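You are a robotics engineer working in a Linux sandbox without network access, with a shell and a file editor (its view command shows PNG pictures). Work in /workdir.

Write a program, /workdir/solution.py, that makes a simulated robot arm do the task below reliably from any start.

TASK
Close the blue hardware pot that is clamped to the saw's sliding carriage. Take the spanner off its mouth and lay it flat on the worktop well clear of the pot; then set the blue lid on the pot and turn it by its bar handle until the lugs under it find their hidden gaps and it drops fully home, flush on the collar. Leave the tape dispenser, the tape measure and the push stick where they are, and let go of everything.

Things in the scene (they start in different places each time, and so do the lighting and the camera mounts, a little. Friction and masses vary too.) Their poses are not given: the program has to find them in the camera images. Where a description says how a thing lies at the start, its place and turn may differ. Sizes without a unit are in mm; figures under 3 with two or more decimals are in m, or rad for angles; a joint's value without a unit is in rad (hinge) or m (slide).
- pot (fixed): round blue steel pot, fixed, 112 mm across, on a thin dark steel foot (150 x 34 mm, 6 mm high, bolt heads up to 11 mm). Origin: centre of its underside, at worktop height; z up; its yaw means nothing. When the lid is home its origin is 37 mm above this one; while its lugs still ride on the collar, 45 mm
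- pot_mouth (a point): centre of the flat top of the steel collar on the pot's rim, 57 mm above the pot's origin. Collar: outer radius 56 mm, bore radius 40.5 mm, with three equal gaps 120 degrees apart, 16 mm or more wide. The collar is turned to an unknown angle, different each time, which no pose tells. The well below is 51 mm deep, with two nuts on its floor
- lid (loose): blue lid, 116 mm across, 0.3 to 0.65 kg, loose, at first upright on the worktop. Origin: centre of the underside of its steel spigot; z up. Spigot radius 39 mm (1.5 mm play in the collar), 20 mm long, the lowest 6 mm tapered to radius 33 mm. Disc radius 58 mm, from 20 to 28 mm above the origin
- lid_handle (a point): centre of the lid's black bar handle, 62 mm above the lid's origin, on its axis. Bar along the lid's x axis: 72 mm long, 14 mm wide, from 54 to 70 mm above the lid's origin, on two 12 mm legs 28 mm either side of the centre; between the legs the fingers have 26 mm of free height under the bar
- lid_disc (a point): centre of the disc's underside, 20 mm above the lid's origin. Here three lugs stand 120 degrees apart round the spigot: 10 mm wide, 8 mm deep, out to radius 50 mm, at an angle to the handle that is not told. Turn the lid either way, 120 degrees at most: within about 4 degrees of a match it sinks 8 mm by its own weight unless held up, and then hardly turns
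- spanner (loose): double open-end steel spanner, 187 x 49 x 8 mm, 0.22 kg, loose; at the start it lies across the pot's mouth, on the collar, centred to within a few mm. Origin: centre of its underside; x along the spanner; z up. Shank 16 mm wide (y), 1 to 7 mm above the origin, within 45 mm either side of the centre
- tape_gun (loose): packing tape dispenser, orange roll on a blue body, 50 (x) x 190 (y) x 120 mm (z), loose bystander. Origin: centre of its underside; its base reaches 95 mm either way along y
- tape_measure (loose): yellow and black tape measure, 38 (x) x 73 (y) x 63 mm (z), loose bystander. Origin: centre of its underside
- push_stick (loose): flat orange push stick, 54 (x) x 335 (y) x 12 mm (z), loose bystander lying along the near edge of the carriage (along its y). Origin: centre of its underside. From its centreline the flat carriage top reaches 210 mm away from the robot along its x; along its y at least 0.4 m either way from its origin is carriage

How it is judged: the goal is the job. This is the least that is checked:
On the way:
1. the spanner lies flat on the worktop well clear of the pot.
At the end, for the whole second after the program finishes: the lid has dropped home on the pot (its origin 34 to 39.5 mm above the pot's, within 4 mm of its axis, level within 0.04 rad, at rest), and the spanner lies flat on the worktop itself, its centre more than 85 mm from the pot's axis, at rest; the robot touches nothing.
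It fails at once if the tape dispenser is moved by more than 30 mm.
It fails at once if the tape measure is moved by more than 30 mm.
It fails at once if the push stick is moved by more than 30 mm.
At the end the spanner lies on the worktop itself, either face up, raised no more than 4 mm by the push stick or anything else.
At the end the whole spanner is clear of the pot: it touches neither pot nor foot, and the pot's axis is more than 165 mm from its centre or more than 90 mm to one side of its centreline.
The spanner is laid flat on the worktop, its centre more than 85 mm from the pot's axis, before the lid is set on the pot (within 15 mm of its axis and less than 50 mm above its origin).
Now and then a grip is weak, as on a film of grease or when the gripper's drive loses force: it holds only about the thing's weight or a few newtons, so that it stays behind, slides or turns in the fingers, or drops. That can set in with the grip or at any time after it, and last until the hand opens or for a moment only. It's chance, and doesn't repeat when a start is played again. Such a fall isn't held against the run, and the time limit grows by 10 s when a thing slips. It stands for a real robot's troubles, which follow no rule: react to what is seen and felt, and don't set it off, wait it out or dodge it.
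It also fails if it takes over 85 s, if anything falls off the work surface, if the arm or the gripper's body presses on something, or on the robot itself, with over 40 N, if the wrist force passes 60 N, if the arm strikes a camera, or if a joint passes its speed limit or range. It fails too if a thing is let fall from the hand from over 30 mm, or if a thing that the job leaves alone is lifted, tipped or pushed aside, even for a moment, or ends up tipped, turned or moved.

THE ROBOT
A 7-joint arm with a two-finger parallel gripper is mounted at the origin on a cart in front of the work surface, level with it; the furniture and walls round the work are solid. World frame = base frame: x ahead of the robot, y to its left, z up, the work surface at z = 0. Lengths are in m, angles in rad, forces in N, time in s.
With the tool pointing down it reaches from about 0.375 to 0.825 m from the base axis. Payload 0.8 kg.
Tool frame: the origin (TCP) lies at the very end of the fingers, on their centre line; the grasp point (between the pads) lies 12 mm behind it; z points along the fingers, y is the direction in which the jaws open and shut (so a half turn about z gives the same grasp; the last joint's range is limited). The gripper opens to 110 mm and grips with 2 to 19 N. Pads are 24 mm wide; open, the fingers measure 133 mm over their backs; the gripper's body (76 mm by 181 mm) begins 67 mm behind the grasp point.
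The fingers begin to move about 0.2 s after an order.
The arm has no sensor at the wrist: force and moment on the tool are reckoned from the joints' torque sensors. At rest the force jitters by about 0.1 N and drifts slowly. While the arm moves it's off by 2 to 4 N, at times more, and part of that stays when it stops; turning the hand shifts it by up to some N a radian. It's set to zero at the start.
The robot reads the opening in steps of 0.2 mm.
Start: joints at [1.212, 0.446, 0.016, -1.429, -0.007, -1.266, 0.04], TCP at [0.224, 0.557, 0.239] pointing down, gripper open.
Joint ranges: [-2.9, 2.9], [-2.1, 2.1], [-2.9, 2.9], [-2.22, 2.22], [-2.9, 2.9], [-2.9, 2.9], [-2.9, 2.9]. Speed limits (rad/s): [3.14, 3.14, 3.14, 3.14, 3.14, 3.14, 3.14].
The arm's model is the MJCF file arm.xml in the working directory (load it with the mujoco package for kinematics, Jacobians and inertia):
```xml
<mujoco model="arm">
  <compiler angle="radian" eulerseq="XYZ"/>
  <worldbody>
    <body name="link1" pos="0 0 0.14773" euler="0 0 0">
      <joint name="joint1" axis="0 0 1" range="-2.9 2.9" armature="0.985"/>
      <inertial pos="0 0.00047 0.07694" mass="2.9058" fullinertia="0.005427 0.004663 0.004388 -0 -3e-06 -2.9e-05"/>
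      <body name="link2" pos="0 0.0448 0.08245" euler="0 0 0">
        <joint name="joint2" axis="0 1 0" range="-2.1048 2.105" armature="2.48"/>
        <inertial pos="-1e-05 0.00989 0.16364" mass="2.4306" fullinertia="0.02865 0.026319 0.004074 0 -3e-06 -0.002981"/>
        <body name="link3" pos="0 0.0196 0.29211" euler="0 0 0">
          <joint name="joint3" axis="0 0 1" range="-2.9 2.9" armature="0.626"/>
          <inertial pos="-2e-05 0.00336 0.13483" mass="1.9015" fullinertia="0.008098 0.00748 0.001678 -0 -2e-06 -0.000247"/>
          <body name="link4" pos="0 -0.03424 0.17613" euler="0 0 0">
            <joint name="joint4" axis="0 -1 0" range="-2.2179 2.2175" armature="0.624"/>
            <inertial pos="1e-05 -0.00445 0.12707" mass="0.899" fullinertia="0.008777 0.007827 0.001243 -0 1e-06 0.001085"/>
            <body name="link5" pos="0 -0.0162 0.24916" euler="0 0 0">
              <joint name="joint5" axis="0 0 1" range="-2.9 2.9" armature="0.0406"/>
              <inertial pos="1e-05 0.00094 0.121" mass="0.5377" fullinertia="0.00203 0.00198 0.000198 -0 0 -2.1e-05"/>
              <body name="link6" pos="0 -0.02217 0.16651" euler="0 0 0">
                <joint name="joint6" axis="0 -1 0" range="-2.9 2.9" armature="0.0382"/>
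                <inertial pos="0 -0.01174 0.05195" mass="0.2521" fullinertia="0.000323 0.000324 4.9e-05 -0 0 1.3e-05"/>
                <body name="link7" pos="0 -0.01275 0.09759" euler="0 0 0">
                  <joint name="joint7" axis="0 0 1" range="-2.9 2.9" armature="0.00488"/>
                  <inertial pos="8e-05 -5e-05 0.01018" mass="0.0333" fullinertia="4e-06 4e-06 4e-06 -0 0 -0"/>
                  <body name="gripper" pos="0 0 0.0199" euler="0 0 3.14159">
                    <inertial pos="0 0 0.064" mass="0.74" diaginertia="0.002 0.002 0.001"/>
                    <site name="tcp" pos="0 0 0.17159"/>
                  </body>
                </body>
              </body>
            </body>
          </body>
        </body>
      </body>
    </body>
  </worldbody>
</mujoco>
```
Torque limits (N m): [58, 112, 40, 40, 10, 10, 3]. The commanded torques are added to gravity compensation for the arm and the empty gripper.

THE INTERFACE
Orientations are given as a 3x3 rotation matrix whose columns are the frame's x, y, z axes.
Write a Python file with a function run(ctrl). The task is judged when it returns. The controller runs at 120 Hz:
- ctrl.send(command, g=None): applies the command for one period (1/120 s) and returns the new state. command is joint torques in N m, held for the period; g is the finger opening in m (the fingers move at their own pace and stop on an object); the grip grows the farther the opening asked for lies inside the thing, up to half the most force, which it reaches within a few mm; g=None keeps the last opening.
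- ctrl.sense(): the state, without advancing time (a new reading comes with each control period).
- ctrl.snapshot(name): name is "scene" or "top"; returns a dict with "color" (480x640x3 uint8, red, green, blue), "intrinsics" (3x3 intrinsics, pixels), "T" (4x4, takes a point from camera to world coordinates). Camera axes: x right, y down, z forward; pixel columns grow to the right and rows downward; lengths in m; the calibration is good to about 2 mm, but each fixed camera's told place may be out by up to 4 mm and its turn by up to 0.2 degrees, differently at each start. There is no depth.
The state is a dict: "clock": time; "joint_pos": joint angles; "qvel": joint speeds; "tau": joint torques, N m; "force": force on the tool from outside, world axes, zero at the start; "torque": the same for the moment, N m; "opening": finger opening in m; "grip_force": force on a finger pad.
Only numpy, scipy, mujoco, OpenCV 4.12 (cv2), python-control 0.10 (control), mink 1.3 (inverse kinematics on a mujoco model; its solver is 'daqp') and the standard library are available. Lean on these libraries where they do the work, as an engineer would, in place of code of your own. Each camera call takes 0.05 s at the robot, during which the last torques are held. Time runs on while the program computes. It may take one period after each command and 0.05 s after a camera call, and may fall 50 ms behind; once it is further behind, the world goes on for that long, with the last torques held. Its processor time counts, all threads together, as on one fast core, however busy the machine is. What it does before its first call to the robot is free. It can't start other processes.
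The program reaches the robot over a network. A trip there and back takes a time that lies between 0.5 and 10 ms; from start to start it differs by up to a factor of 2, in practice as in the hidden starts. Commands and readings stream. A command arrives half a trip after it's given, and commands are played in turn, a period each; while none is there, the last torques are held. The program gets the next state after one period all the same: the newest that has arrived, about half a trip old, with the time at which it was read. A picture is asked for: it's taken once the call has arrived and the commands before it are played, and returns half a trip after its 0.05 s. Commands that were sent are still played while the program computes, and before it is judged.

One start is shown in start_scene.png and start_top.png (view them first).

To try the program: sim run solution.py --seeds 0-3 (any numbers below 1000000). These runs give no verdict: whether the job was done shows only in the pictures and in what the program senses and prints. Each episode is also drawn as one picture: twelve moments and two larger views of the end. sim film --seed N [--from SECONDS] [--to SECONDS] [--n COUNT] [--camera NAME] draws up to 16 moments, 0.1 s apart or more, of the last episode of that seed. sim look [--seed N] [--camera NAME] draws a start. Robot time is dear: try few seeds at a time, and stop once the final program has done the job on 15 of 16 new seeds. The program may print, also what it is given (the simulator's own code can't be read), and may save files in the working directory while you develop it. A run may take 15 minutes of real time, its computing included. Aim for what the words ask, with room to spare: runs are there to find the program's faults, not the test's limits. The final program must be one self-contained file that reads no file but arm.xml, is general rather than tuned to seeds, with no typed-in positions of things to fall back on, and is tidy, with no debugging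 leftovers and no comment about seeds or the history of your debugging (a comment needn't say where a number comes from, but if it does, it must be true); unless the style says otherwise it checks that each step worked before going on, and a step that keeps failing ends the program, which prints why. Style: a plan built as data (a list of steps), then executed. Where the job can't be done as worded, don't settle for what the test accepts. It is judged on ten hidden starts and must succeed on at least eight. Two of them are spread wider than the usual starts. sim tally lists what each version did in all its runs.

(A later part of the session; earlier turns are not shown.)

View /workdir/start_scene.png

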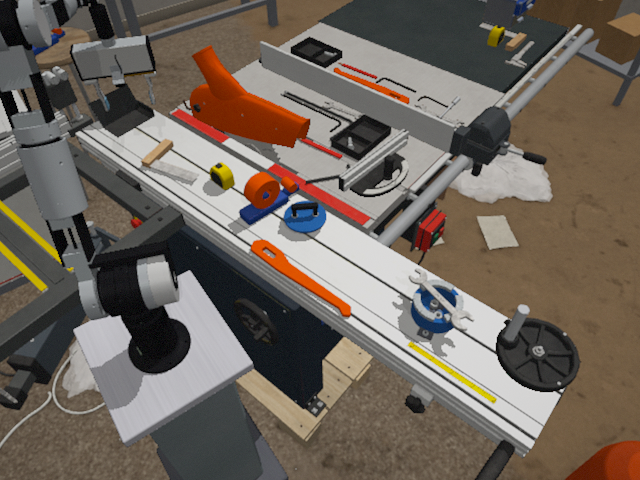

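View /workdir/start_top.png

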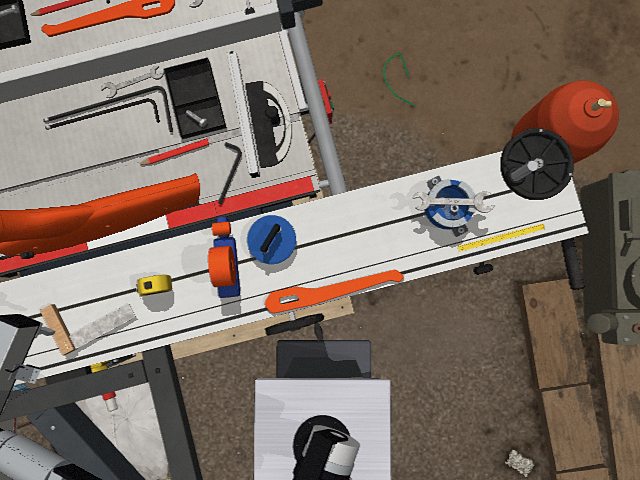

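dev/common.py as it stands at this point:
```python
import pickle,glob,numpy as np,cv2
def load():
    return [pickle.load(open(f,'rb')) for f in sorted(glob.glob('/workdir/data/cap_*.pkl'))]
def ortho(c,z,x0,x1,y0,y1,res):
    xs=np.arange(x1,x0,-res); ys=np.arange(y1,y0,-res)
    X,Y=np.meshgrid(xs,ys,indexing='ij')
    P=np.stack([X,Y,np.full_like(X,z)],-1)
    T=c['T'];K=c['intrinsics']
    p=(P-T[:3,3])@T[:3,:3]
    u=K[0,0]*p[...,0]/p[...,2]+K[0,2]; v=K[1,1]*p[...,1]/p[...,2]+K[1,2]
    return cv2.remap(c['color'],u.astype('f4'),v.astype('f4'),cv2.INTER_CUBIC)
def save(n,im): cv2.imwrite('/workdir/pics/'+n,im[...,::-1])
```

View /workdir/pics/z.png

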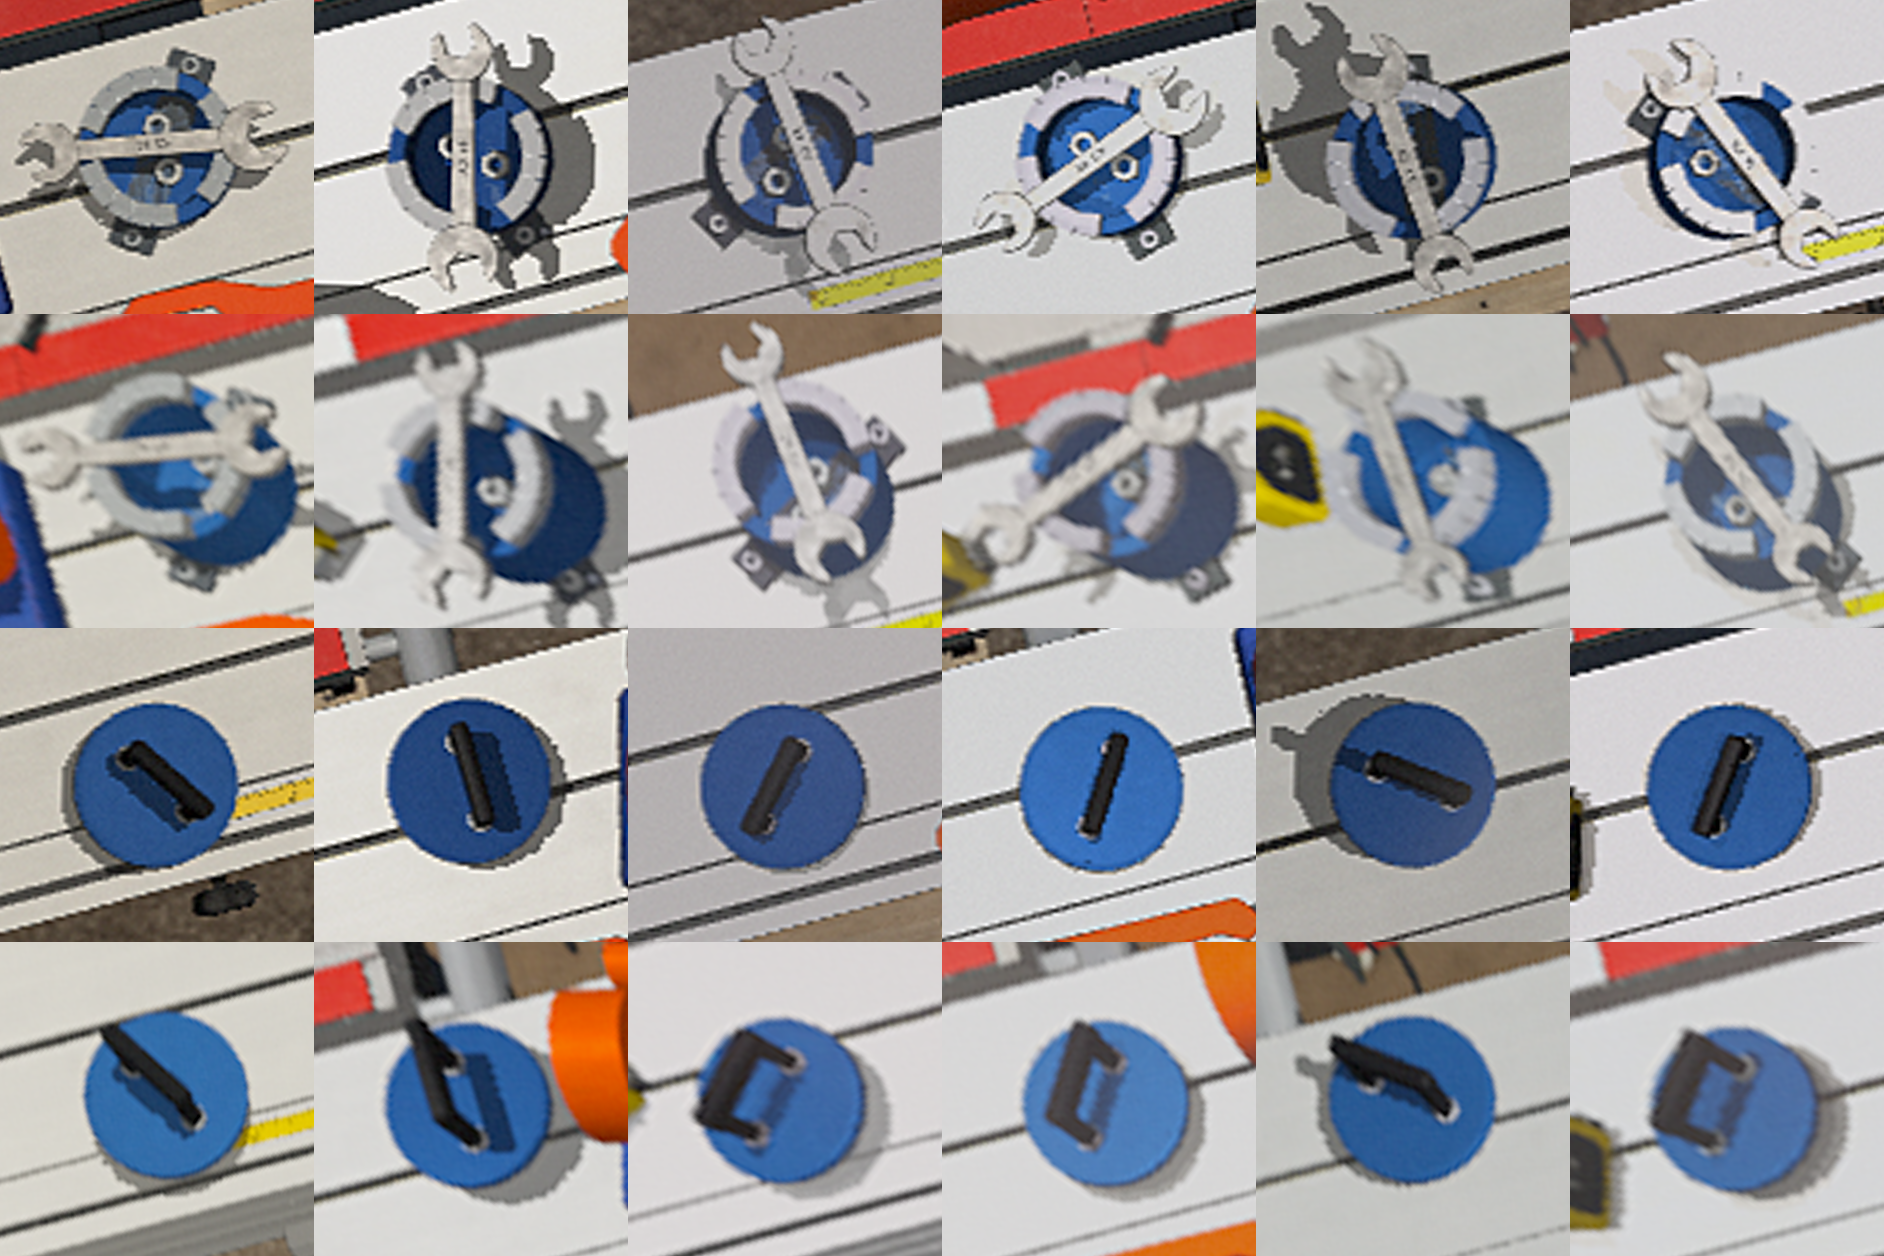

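```bash
cd /workdir; cat > dev/ident.py <<'E'
import numpy as np, mujoco, pickle
def run(ctrl):
    m=mujoco.MjModel.from_xml_path('arm.xml'); d=mujoco.MjData(m); m.opt.gravity[:]=0
    M=np.zeros((7,7)); s=ctrl.sense(); q0=s['joint_pos'].copy(); log=[]
    dt=1/120
    def step(q,v,a,g=None):
        nonlocal s
        d.qpos[:]=s['joint_pos']; d.qvel[:]=v; mujoco.mj_forward(m,d)
        for i in range(7): mujoco.mj_mulM(m,d,M[i],np.eye(7)[i])
        w=18
        u=M@(a+w*w*(q-s['joint_pos'])+1.6*w*(v-s['qvel']))+d.qfrc_bias
        s=ctrl.send(u,g); log.append(dict(s,u=u,qr=q.copy(),vr=v.copy(),ar=a.copy()))
    def move(a,b,T,g=None):
        n=int(T/dt)
        for i in range(1,n+1):
            t=i/n
            step(a+(b-a)*(10*t**3-15*t**4+6*t**5),(b-a)*(30*t**2-60*t**3+30*t**4)/T,(b-a)*(60*t-180*t**2+120*t**3)/T/T,g)
        for i in range(40): step(b,0*b,0*b,g)
    p=[ctrl.snapshot('top'),ctrl.snapshot('scene'),ctrl.snapshot('top'),ctrl.snapshot('scene')]
    s=ctrl.sense()
    q1=np.array([0,0.35,0,-1.45,0,-1.34,1.2]); 
    move(q0,q1,2,0.0)
    dq=np.array([.15,-.15,.15,.15,.2,.2,-.6])
    move(q1,q1+dq,2.0,0.04); move(q1+dq,q1,1.0,0.11)
    p+=[ctrl.snapshot('top'),ctrl.snapshot('scene')]
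    s=ctrl.sense()
    move(q1,q0,1.5)
    for i in range(120):
        s=ctrl.send(np.zeros(7)); log.append(dict(s,u=np.zeros(7),qr=q0,vr=0*q0,ar=0*q0))
    p+=[ctrl.snapshot('top'),ctrl.snapshot('scene')]
    pickle.dump((log,p),open('/workdir/data/ident.pkl','wb'))
E
sim run dev/ident.py --seeds 0; cat > dev/pi.py <<'E'
import pickle,numpy as np,matplotlib.pyplot as plt
from common import *
log,p=pickle.load(open('../data/ident.pkl','rb'))
A={k:np.array([l[k] for l in log]) for k in log[0]}
t=A['clock'];f,ax=plt.subplots(8,3,figsize=(18,16))
for j in range(7):
    ax[j,0].plot(t,A['qr'][:,j]-A['joint_pos'][:,j]);ax[j,1].plot(t,A['u'][:,j]);ax[j,2].plot(A['qvel'][:,j],A['u'][:,j],'.',ms=2)
ax[7,0].plot(t,A['force']);ax[7,1].plot(t,A['torque']);ax[7,2].plot(t,A['opening'])
for a in ax.flat:a.grid()
plt.tight_layout();plt.savefig('../pics/p.png',dpi=90)
c=[x['color'].astype(int) for x in p]
save('z.png',np.vstack([np.hstack([c[4],np.clip(128+4*(c[2]-c[0]),0,255),np.clip(128+4*(c[6]-c[0]),0,255)]),np.hstack([c[5],np.clip(128+4*(c[3]-c[1]),0,255),np.clip(128+4*(c[7]-c[1]),0,255)])]).astype('u1'))
print((c[2]-c[0]).std(),(c[3]-c[1]).std(),t[:5],np.abs(p[0]['T']-p[6]['T']).max())
E
cd dev; python pi.py
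```

View /workdir/pics/p.png

View /workdir/pics/z.png

```text
seed 0: ran (10.58 s)
  peaks (forces smoothed over 0.04 s; joint_speed as a share of its limit): {'wrist_N': 1.64, 'joint_speed': 0.48}
seed 0 drawn, picture: /workdir/pics/film_25_0.png
1 run
3.0163335846852406 1.7463297048498143 [0.225  0.2333 0.2417 0.25   0.2583] 0.0
```

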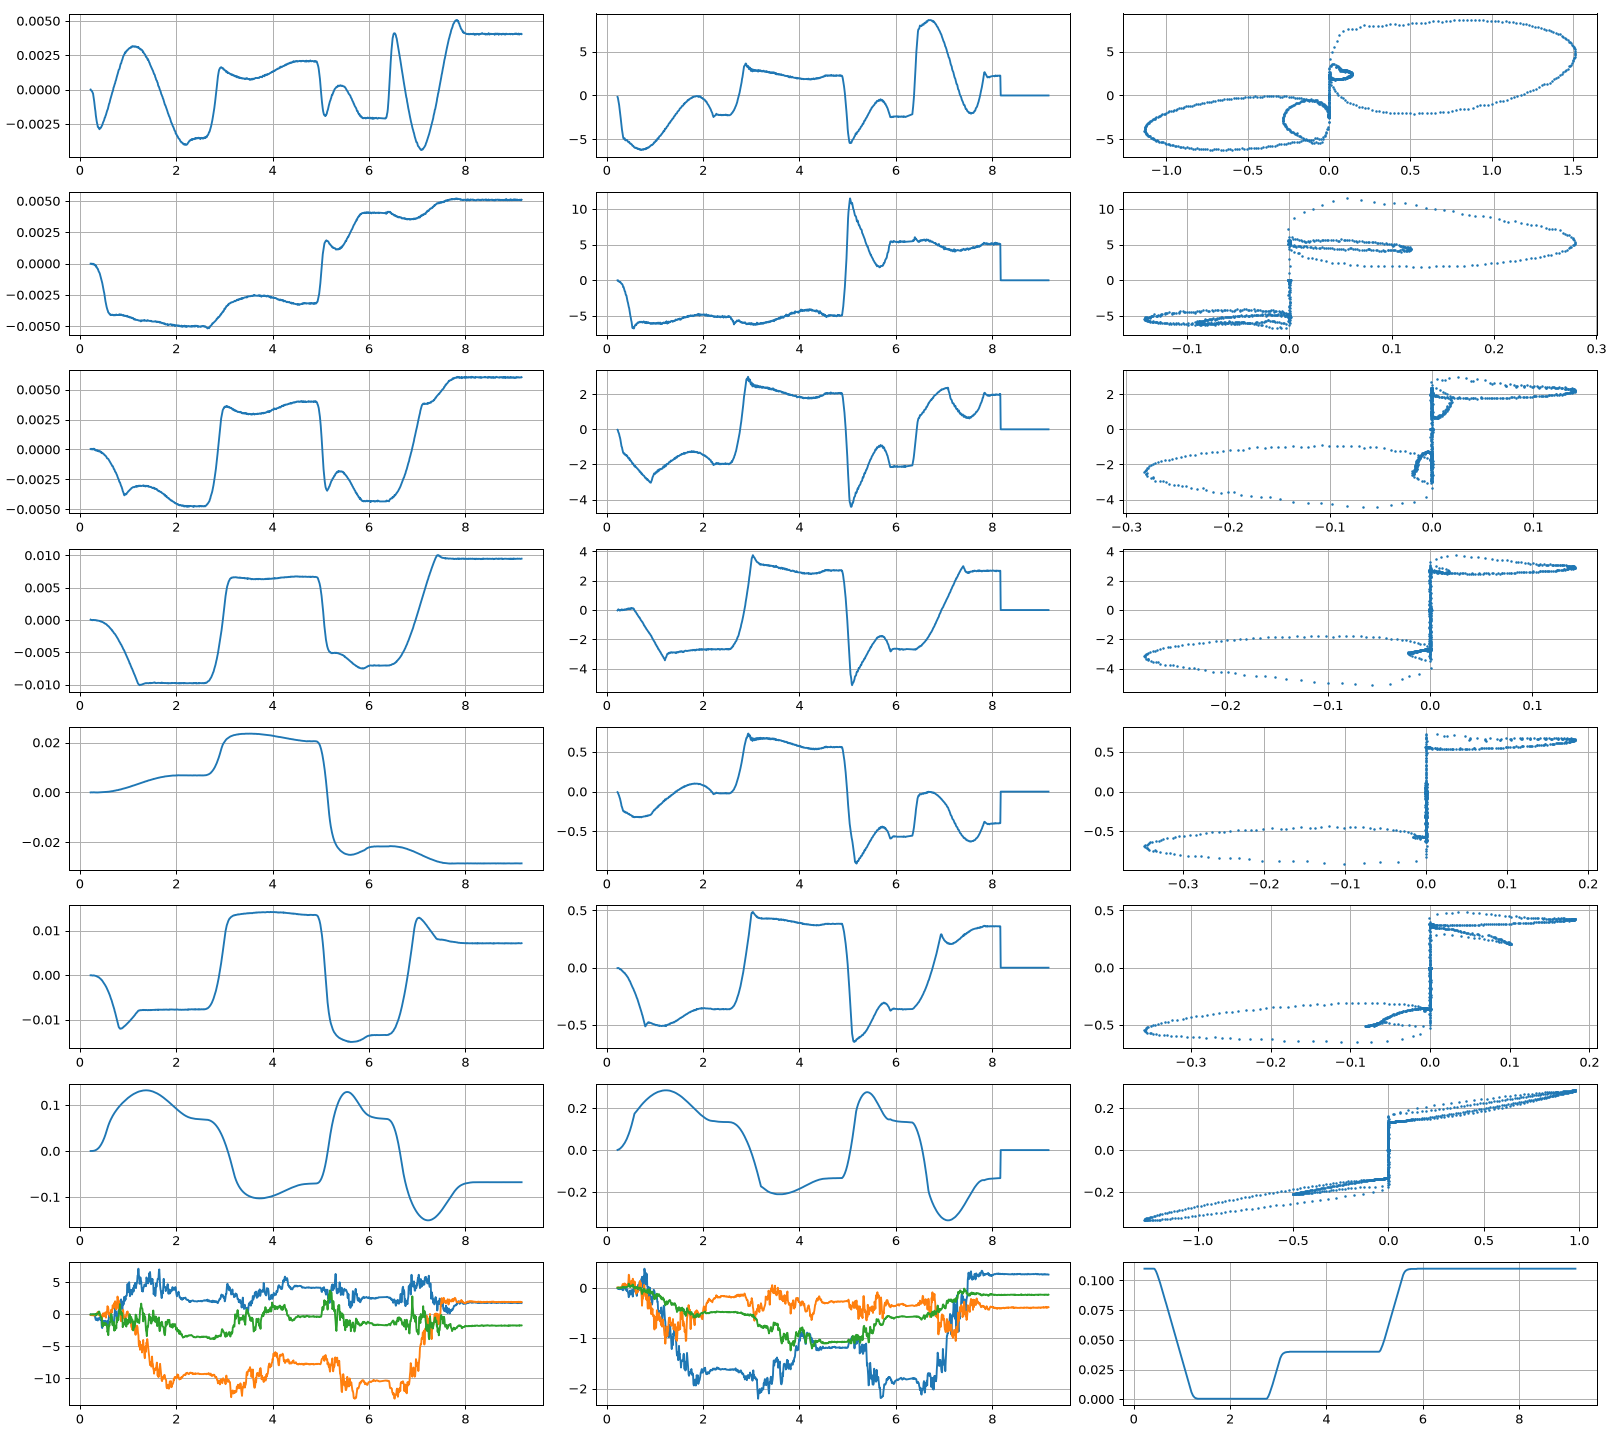

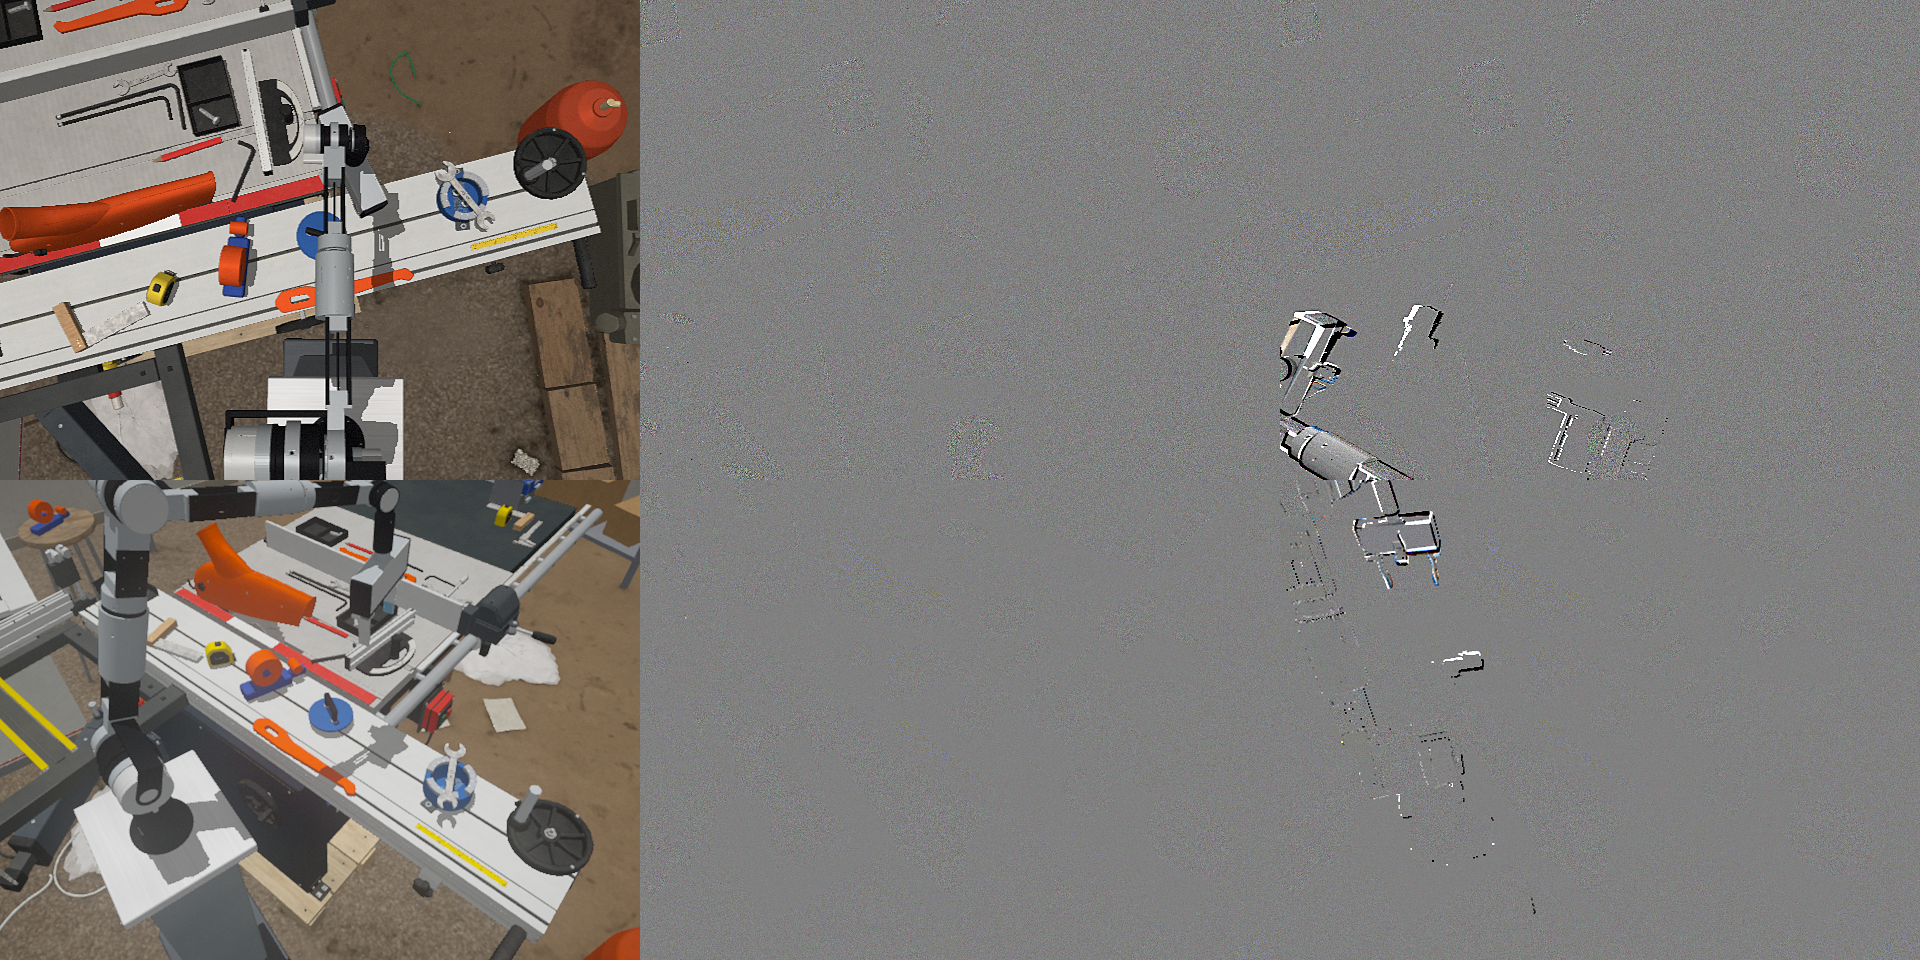

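```bash
cd /workdir; cat > solution.py <<'E'
"""Close the hardware pot: lay the spanner aside, set the lid on the pot and turn it home.

The job is the list PLAN at the end of this file. After each step the arm moves out of the
cameras' way and looks; the first step whose goal is not met is the one that is done next.
Lengths are in m, angles in rad, forces in N.
"""
from dataclasses import dataclass
from typing import Callable

import cv2
import mink
import mujoco
import numpy as np
from scipy.optimize import differential_evolution
from scipy.spatial.transform import Rotation

cv2.setNumThreads(1)

# The things
POT_RADIUS, POT_HEIGHT, FOOT_RADIUS = 0.056, 0.057, 0.077
BORE_RADIUS, COLLAR_DEPTH = 0.0405, 0.008
DISC_RADIUS, DISC_BOTTOM, DISC_TOP = 0.058, 0.020, 0.028
BAR_CENTRE, BAR_TOP, BAR_WIDTH, BAR_LENGTH = 0.062, 0.070, 0.014, 0.072
LID_RIDING, LID_HOME = 0.045, 0.037
SPANNER_LENGTH, SPANNER_WIDTH, SPANNER_THICKNESS, SHANK_WIDTH = 0.187, 0.049, 0.008, 0.016
STICK_LENGTH, STICK_WIDTH, STICK_HEIGHT = 0.335, 0.054, 0.012
DISPENSER_HEIGHT, MEASURE_HEIGHT = 0.120, 0.063
CARRIAGE_DEPTH, CARRIAGE_HALF_LENGTH = 0.210, 0.400

# The robot
PERIOD = 1 / 120
REACH = (0.40, 0.80)
BODY_SIZE, BODY_ABOVE_TCP = (0.076, 0.181), 0.079
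FULLY_OPEN = 0.110


class StepFailed(Exception):
    """Something did not go as intended; the message says what."""


def heading(yaw):
    """Horizontal unit vector(s) for the given angle(s)."""
    return np.stack([np.cos(yaw), np.sin(yaw), np.zeros_like(yaw)], axis=-1)


def unit(v):
    return v / np.linalg.norm(v, axis=-1, keepdims=True)


def at_height(point, z):
    return np.array([point[0], point[1], z])


def distance_xy(a, b):
    return np.linalg.norm(a[..., :2] - b[..., :2], axis=-1)


def lattice(xs, ys):
    """All pairs of the given coordinates, as rows."""
    return np.stack(np.meshgrid(xs, ys, indexing="ij"), axis=-1).reshape(-1, 2)


def spread(origin, yaw, local):
    """World points (poses, points, 3) for plane coordinates `local` in each of the level poses."""
    return (origin[..., None, :] + local[:, :1] * heading(yaw)[..., None, :]
            + local[:, 1:] * heading(yaw + np.pi / 2)[..., None, :])


# ---------------------------------------------------------------------------------------------
# Seeing
# ---------------------------------------------------------------------------------------------

CELL = 0.002
MAP_X, MAP_Y = np.arange(0.10, 0.90, CELL), np.arange(-0.70, 0.70, CELL)
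MAP_XY = lattice(MAP_X, MAP_Y).reshape(len(MAP_X), len(MAP_Y), 2)


def interpolate(image, cols, rows):
    """Bilinear samples of an image at coordinate arrays of two or more dimensions."""
    flat = [c.reshape(len(c), -1).astype(np.float32) for c in (cols, rows)]
    values = cv2.remap(image, *flat, cv2.INTER_LINEAR, borderMode=cv2.BORDER_REPLICATE)
    return values.reshape(cols.shape + image.shape[2:])


def read_map(grid, points):
    return interpolate(grid, (points[..., 1] - MAP_Y[0]) / CELL, (points[..., 0] - MAP_X[0]) / CELL)


def map_disc(centre, radius):
    return distance_xy(MAP_XY, centre) < radius


def ring_mean(grid, inner, outer):
    """For each map cell, the mean of `grid` over a ring round it."""
    steps = np.arange(-round(outer / CELL), round(outer / CELL) + 1) * CELL
    radius = np.hypot(steps[:, None], steps[None, :])
    kernel = ((radius >= inner) & (radius <= outer)).astype(np.float32)
    return cv2.filter2D(grid.astype(np.float32), -1, kernel / kernel.sum())


def map_peak(grid, z):
    row, col = np.unravel_index(np.argmax(grid), grid.shape)
    return at_height(MAP_XY[row, col], z), grid[row, col]


def blobs(mask):
    """The connected parts of a map mask, each as a mask."""
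    count, labels, stats, _ = cv2.connectedComponentsWithStats(mask.astype(np.uint8))
    return [labels == i for i in range(1, count) if stats[i, cv2.CC_STAT_AREA] > 25]


def hull(mask):
    filled = np.zeros(mask.shape, np.uint8)
    if mask.any():
        cv2.fillConvexPoly(filled, cv2.convexHull(cv2.findNonZero(mask.astype(np.uint8))), 1)
    return filled > 0


def best_fit(score, bounds, population=20, generations=50):
    """The parameters within `bounds` with the highest score, and that score."""
    result = differential_evolution(
        lambda columns: -score(columns.T), bounds, strategy="randtobest1bin", popsize=population,
        maxiter=generations, mutation=(0.4, 0.9), recombination=0.9, tol=1e-4, seed=0,
        vectorized=True, updating="deferred", polish=False)
    return result.x, -result.fun


class View:
    """One picture and the geometry of the camera that took it."""

    def __init__(self, snapshot):
        self.pixels = snapshot["color"]
        self.projection = snapshot["intrinsics"] @ snapshot["T"][:3, :3].T
        self.eye = snapshot["T"][:3, 3].copy()
        self.rgb = self.blue = self.bright = self.not_black = None

    def balance(self, worktop_points):
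        """Scale the colours so that the worktop is 1 in each channel, and derive the features."""
        white = np.median(self.sample(self.pixels, worktop_points[None])[0], axis=0)
        self.rgb = self.pixels.astype(np.float32) / white.astype(np.float32)
        self.blue = np.clip(self.rgb[..., 2] - self.rgb[..., 0], 0, 0.6) / 0.6
        self.bright = np.minimum(self.rgb[..., 0], self.rgb[..., 2])
        self.not_black = np.clip(np.maximum(self.rgb[..., 0], self.rgb[..., 2]), 0, 0.55) / 0.55

    def sample(self, image, points):
        p = (points - self.eye) @ self.projection.T
        return interpolate(image, p[..., 0] / p[..., 2], p[..., 1] / p[..., 2])

    def to_map(self, image, z):
        """The image projected onto the level plane at height z."""
        return self.sample(image, np.dstack([MAP_XY, np.full(MAP_XY.shape[:2], z)]))

    def slide(self, point, z):
        """Where the line of sight through `point` is at height z."""
        share = (z - self.eye[2]) / (point[..., 2] - self.eye[2])
        return self.eye + (point - self.eye) * np.asarray(share)[..., None]

    def blue_edge(self, points, outward):
        """How sharply blue gives way to another colour at each point, going along `outward`."""
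        return sum(weight * (self.sample(self.blue, points - gap * outward)
                             - self.sample(self.blue, points + gap * outward))
                   for gap, weight in ((0.0015, 0.7), (0.004, 0.3)))


def colour_masks(top):
    """Map masks of what is orange, yellow and blue, as projected onto the worktop."""
    hue, saturation, value = cv2.split(cv2.cvtColor(top.to_map(top.pixels, 0.0), cv2.COLOR_RGB2HSV))
    vivid = (saturation > 125) & (value > 60)
    return (vivid & (hue >= 3) & (hue <= 17), vivid & (hue > 17) & (hue < 45),
            (saturation > 90) & (value > 30) & (hue > 95) & (hue < 135))


class Carriage:
    """The strip of flat worktop behind the push stick."""

    def __init__(self, top):
        self.stick = self._find_stick(top)
        outline = MAP_XY[self.stick]
        middle = at_height(outline.mean(axis=0), 0.0)
        across = np.linalg.eigh(np.cov(outline.T))[1][:, 0]
        across *= np.sign(across @ middle[:2])
        self.yaw = self._align_with_slots(top, middle, np.arctan2(across[1], across[0]))
        axes = heading(self.yaw + np.array([0, np.pi / 2]))
        local = outline @ axes[:, :2].T
        self.origin = (local.min(axis=0) + local.max(axis=0)) / 2 @ axes
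        self._local = (MAP_XY - self.origin[:2]) @ axes[:, :2].T

    @staticmethod
    def _find_stick(top):
        def misfit(blob):
            width, length = sorted(cv2.minAreaRect(MAP_XY[blob].astype(np.float32))[1])
            return abs(length - STICK_LENGTH) + 2 * abs(width - STICK_WIDTH)

        stick = min(blobs(colour_masks(top)[0]), key=misfit, default=None)
        if stick is None or misfit(stick) > 0.12:
            raise StepFailed("the push stick, which marks the carriage, is not in sight")
        return stick

    @staticmethod
    def _align_with_slots(top, middle, rough_yaw):
        """The yaw at which the carriage's slots and edges give the sharpest cross-section."""
        xs, ys = np.arange(-0.04, CARRIAGE_DEPTH + 0.02, CELL), np.linspace(-0.4, 0.4, 50)
        yaws = rough_yaw + np.linspace(-0.15, 0.15, 61)
        grey = top.sample(top.pixels[..., 1].astype(np.float32), spread(middle, yaws, lattice(xs, ys)))
        sections = grey.reshape(len(yaws), len(xs), len(ys)).mean(axis=2)
        return yaws[np.argmax((np.diff(sections, axis=1) ** 2).sum(axis=1))]

    def mask(self, margin=0.0):
        x, y = self._local[..., 0], self._local[..., 1]
        return (x > -margin) & (x < CARRIAGE_DEPTH + margin) & (abs(y) < CARRIAGE_HALF_LENGTH + margin)

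    def points(self, spacing):
        local = lattice(np.arange(0, CARRIAGE_DEPTH, spacing),
                        np.arange(-CARRIAGE_HALF_LENGTH, CARRIAGE_HALF_LENGTH, spacing))
        return spread(self.origin, self.yaw, local)


@dataclass
class Pose:
    """Origin of a thing, the heading of its x axis, and its angle off level."""
    origin: np.ndarray
    yaw: float
    tilt: float = 0.0
    grip: np.ndarray = None  # the middle of the part that the fingers take


RIM = heading(np.linspace(0, 2 * np.pi, 48, endpoint=False))
UP = np.array([0.0, 0.0, 1.0])


def pot_score(view, origins):
    """Match of the blue outlines of the pot's well and wall, for each trial origin."""
    sight = view.eye - origins[0]
    facing = RIM @ sight / sight[2]
    bore_z = np.where(facing > 0, POT_HEIGHT, POT_HEIGHT - COLLAR_DEPTH)
    wall = RIM[facing > 0.2]
    points = np.vstack([BORE_RADIUS * RIM + bore_z[:, None] * UP, POT_RADIUS * wall,
                        POT_RADIUS * wall + (POT_HEIGHT - COLLAR_DEPTH) * UP])
    return view.blue_edge(origins[:, None] + points, np.vstack([RIM, wall, -wall])).mean(axis=1)


def disc_score(view, origins, rotations):
    """Match of the outline of the lid's disc, for each trial pose."""
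    outward = RIM @ rotations.transpose(0, 2, 1)
    facing = np.einsum("nkj,nj->nk", outward, view.eye - origins) > 0
    edge_z = np.where(facing, DISC_BOTTOM, DISC_TOP)[..., None]
    points = origins[:, None] + DISC_RADIUS * outward + edge_z * rotations[:, None, :, 2]
    return view.blue_edge(points, outward).mean(axis=1)


def bar_score(view, origins, rotations):
    """How much blacker the lid's bar is than its surroundings, for each trial pose."""
    along, centres = rotations[:, :, 0], origins + BAR_CENTRE * rotations[:, :, 2]
    across = unit(np.cross(along, view.eye - centres))

    def level(local):
        points = centres[:, None] + local[:, :1] * along[:, None] + local[:, 1:] * across[:, None]
        return view.sample(view.not_black, points).mean(axis=1)

    stations = np.linspace(-0.031, 0.031, 9)
    beside = np.vstack([lattice(stations, [-0.011, 0.011]), lattice([-0.041, 0.041], [-0.003, 0.003])])
    return level(beside) - level(lattice(stations, [-0.004, 0.0, 0.004]))


def spot_lid(top, region):
    """Rough centre of the lid's disc, as if it stood on the worktop: the bluest ring."""
    blue = top.to_map(top.blue, DISC_TOP) > 0.25
    centre, share = map_peak((ring_mean(blue, 0.036, 0.056) - 0.5 * ring_mean(blue, 0.064, 0.072)) * region,
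                             DISC_TOP)
    if share < 0.45:
        raise StepFailed("the lid is not in sight on the carriage")
    return centre


def spot_pot(top, region):
    """Rough origin of the pot: a blue well inside a ring of bright steel."""
    well = ring_mean(top.to_map(top.blue, POT_HEIGHT) > 0.15, 0.012, 0.038)
    collar = ring_mean(top.to_map(top.bright, POT_HEIGHT) > 0.5, 0.043, 0.054)
    centre, share = map_peak(well * collar * region, 0.0)
    if share < 0.15:
        raise StepFailed("the pot is not in sight on the carriage")
    return centre


def fit_standing(score, rough, span):
    """The origin on the worktop, within `span` of a rough one, that scores best."""
    shift, _ = best_fit(lambda p: score(at_height(rough, 0.0) + np.pad(p, ((0, 0), (0, 1)))),
                        [(-span, span)] * 2, generations=25)
    return at_height(rough[:2] + shift, 0.0)


def find_lid(views, region):
    """The lid's pose, wherever it is and however it leans, from both cameras."""
    top = views[0]
    seen = spot_lid(top, region)

    def unpack(p):
        lean = Rotation.from_rotvec(np.pad(p[:, 4:], ((0, 0), (0, 1))))
        rotations = (lean * Rotation.from_rotvec(p[:, 3:4] * UP)).as_matrix()
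        discs = top.slide(seen, p[:, 2] + DISC_TOP) + np.pad(p[:, :2], ((0, 0), (0, 1)))
        return discs - DISC_TOP * rotations[:, :, 2], rotations

    def score(p):
        poses = unpack(p)
        return sum(disc_score(view, *poses) + 0.5 * bar_score(view, *poses) for view in views)

    bounds = [(-0.012, 0.012)] * 2 + [(-0.005, 0.13), (-0.3, np.pi + 0.3)] + [(-0.7, 0.7)] * 2
    best, quality = best_fit(score, bounds, population=15, generations=90)
    (origin,), (rotation,) = unpack(best[None])
    pose = Pose(origin, np.arctan2(rotation[1, 0], rotation[0, 0]), np.arccos(min(rotation[2, 2], 1.0)),
                origin + BAR_CENTRE * rotation[:, 2])
    pose.quality = quality
    return pose


def find_spanner_on_pot(views, pot):
    """The spanner's pose from its shank, which shows bright against the pot's well."""
    stations = np.linspace(-0.030, 0.030, 13)
    on, beside = lattice(stations, [-0.006, 0.0, 0.006]), lattice(stations, [-0.0105, 0.0105])

    def middles(p):
        return at_height(pot, POT_HEIGHT + 0.006) + p[:, 1:] * heading(p[:, 0] + np.pi / 2)

    def score(p):
        def level(view, local):
            return view.sample(view.bright, spread(middles(p), p[:, 0], local)).mean(axis=1)
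        return sum(weight * (level(view, on) - level(view, beside)) for view, weight in zip(views, (0.7, 0.3)))

    best, contrast = best_fit(score, [(-0.3, np.pi + 0.3), (-0.015, 0.015)], population=40)
    if contrast < 0.2:
        raise StepFailed("no spanner is to be seen across the pot's mouth")
    origin = at_height(middles(best[None])[0], POT_HEIGHT)
    pose = Pose(origin, best[0], 0.0, origin + SPANNER_THICKNESS / 2 * UP)
    pose.quality = contrast
    return pose
E
cat > dev/t1.py <<'E'
import sys,time; sys.path.insert(0,'..')
from common import *
from solution import *
np.set_printoptions(precision=1,suppress=True)
tiles=[];E=[]
for k,d in enumerate(load()):
    t0=time.process_time()
    V=[View(d['top']),View(d['scene'])];top=V[0]
    c=Carriage(top)
    for v in V:v.balance(c.points(0.01))
    reg=c.mask(0.03)
    l=spot_lid(top,reg); p=spot_pot(top,reg&~map_disc(l,0.09))
    L=[fit_standing(lambda o:disc_score(v,o,np.tile(np.eye(3),(len(o),1,1))),l,0.02) for v in V]
    P=[fit_standing(lambda o:pot_score(v,o),p,0.02) for v in V]
    gap=(L[0]-L[1]+P[0]-P[1])/2
    V[0].eye-=gap/2;V[1].eye+=gap/2
    pot=(P[0]+P[1])/2
    t1=time.process_time()
    lid=find_lid(V,reg); sp=find_spanner_on_pot(V,pot)
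    print(k,'car',c.origin[:2]*1e3,round(np.degrees(c.yaw),1),'dL',(L[0]-L[1])[:2]*1e3,'dP-dL',(P[0]-P[1]-L[0]+L[1])[:2]*1e3,'lid',(lid.origin-(L[0]+L[1])/2)*1e3,'tilt %.1f q %.2f sp %.2f off %.1f'%(np.degrees(lid.tilt),lid.quality,sp.quality,distance_xy(sp.origin,pot)*1e3),'t %.2f %.2f'%(t1-t0,time.process_time()-t1))
    for o,z,yaw,r,h in((pot,.057,sp.yaw,.0405,sp.origin),(lid.origin,.062,lid.yaw,.058,lid.grip)):
        T=d['top']['T'].copy();T[:3,3]=top.eye
        im=ortho(dict(d['top'],T=T),z,o[0]-.1,o[0]+.1,o[1]-.1,o[1]+.1,.001)[:200,:200].copy()
        f=lambda q:(int(round(100-(q[1]-o[1])*1e3)),int(round(100-(q[0]-o[0])*1e3)))
        if r<.05: cv2.circle(im,f(o),40,(255,0,0),1)
        cv2.line(im,f(h+.036*heading(yaw)),f(h-.036*heading(yaw)),(0,255,0),1)
        tiles.append(im)
save('z.png',np.vstack([np.hstack(tiles[i:i+8]) for i in range(0,48,8)]))
E
cd dev; OMP_NUM_THREADS=1 python t1.py
```

View /workdir/pics/z.png

```text
0 car [364.5 -16.6] 14.8 dL [-6.   4.2] dP-dL [ 0.8 -2.4] lid [-0.3 -1.  -4.1] tilt 3.2 q 1.92 sp 0.57 off 1.9 t 2.59 1.22
1 car [370.8 -21.7] 15.0 dL [ 3.8 -4.7] dP-dL [ 1.6 -1. ] lid [-1.5 -0.8 -2.8] tilt 4.5 q 1.60 sp 0.63 off 0.2 t 1.51 0.62
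2 car [367.  -18.7] 14.8 dL [ 2.  -3.3] dP-dL [0.  2.3] lid [-0.9 -2.2 -1.4] tilt 4.3 q 1.63 sp 0.58 off 1.3 t 0.93 0.62
3 car [366.2 -26.1] 14.9 dL [-1.5 -3.6] dP-dL [0.6 0.8] lid [-1.6 -1.4 -2.4] tilt 5.1 q 1.88 sp 0.63 off 0.2 t 0.64 0.84
4 car [364.6 -25. ] 14.8 dL [-3.3 -1.6] dP-dL [ 1.  -0.2] lid [-1.6 -0.9 -3.7] tilt 4.7 q 1.98 sp 0.63 off 1.3 t 0.83 0.61
5 car [365.  -21.1] 15.1 dL [-2.9 -6.4] dP-dL [-0.   3.9] lid [ 0.3 -2.8 -0.8] tilt 3.9 q 1.43 sp 0.57 off 2.6 t 0.79 0.60
6 car [361.3 -21.1] 14.8 dL [-2.7 -1.6] dP-dL [ 1.8 -0. ] lid [-2.  -0.8 -3.3] tilt 4.5 q 1.80 sp 0.56 off 1.5 t 0.79 0.61
7 car [366.7 -22.6] 15.2 dL [ 1.9 -0.6] dP-dL [0.1 1.3] lid [-1.6 -1.  -2.8] tilt 3.8 q 1.75 sp 0.66 off 2.7 t 0.77 0.60
8 car [362.4 -23.7] 15.0 dL [-6.8 -2.7] dP-dL [0.7 0.3] lid [-1.8 -1.1 -1.8] tilt 4.8 q 1.54 sp 0.48 off 0.0 t 0.68 0.65
9 car [358.5 -26.2] 15.1 dL [2. 1.] dP-dL [-1.8 -2.4] lid [-1.6  1.6 -0.1] tilt 5.6 q 1.85 sp 0.60 off 1.9 t 0.70 0.66
10 car [371.9 -20.2] 14.9 dL [ 4.1 -5.1] dP-dL [0.1 1.9] lid [-0.9 -1.5 -1.2] tilt 3.3 q 1.85 sp 0.51 off 6.0 t 0.83 0.69
11 car [365.9 -22.2] 14.9 dL [-3.7 -2.7] dP-dL [-0.1  1.7] lid [-0.7 -1.4 -0.9] tilt 3.2 q 1.46 sp 0.43 off 6.9 t 0.68 0.75
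12 car [367.4 -18.3] 14.7 dL [-2.2  3.1] dP-dL [-0.1  1. ] lid [-0.9 -1.8 -2.4] tilt 3.3 q 1.37 sp 0.65 off 2.9 t 0.52 0.87
13 car [367.8 -27. ] 14.9 dL [ 1.  -2.5] dP-dL [0.1 1.2] lid [-0.6 -1.4 -2.6] tilt 3.5 q 1.68 sp 0.61 off 0.8 t 0.77 0.65
14 car [362.9 -15.1] 15.2 dL [-1.6  0.6] dP-dL [-1.8 -3.7] lid [-0.6  0.6 -3.2] tilt 4.3 q 1.57 sp 0.54 off 0.4 t 0.50 0.63
15 car [365.8 -20.6] 15.1 dL [-2.6  3.1] dP-dL [-2.6 -3.3] lid [-0.6 -0.9 -4.9] tilt 3.9 q 1.69 sp 0.47 off 0.0 t 0.55 0.69
16 car [360.5 -23.7] 15.0 dL [-5.7 -2.3] dP-dL [ 2.7 -2. ] lid [-2.  -1.5 -3.3] tilt 5.3 q 1.57 sp 0.60 off 0.6 t 0.69 0.64
17 car [362.3 -24.1] 14.9 dL [-5.8 -7.2] dP-dL [0. 1.] lid [-1.6 -1.2 -3.2] tilt 4.7 q 2.01 sp 0.57 off 1.2 t 0.60 0.98
18 car [364.9 -19.1] 15.1 dL [-2.5  6.4] dP-dL [ 0.3 -2.5] lid [-0.9  0.2 -4.9] tilt 5.0 q 1.60 sp 0.58 off 0.7 t 0.67 1.17
19 car [366.6 -14.2] 14.9 dL [5.8 5.4] dP-dL [0.1 0.4] lid [-0.6 -1.4 -3.5] tilt 4.2 q 1.84 sp 0.50 off 1.7 t 0.75 0.74
20 car [362.5 -28.5] 14.9 dL [-3.1 -4.6] dP-dL [-0.2  0.7] lid [-0.6 -1.6 -2.3] tilt 3.8 q 1.73 sp 0.60 off 0.5 t 0.82 0.63
21 car [368.2 -16.1] 14.9 dL [-0.9 -4.5] dP-dL [-0.4  2.9] lid [ 0.6 -2.1 -0.5] tilt 4.1 q 1.66 sp 0.56 off 3.3 t 0.68 0.72
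22 car [362.9 -21.2] 14.8 dL [ 1.7 -3.1] dP-dL [2.  0.9] lid [-0.7 -1.2 -2.8] tilt 2.7 q 1.38 sp 0.65 off 1.7 t 0.74 1.02
23 car [363.8 -20.9] 14.9 dL [ 1.  -3.1] dP-dL [-0.5 -2.2] lid [ 0.6 -0.6 -1.9] tilt 2.6 q 1.66 sp 0.75 off 0.2 t 0.91 0.81
```

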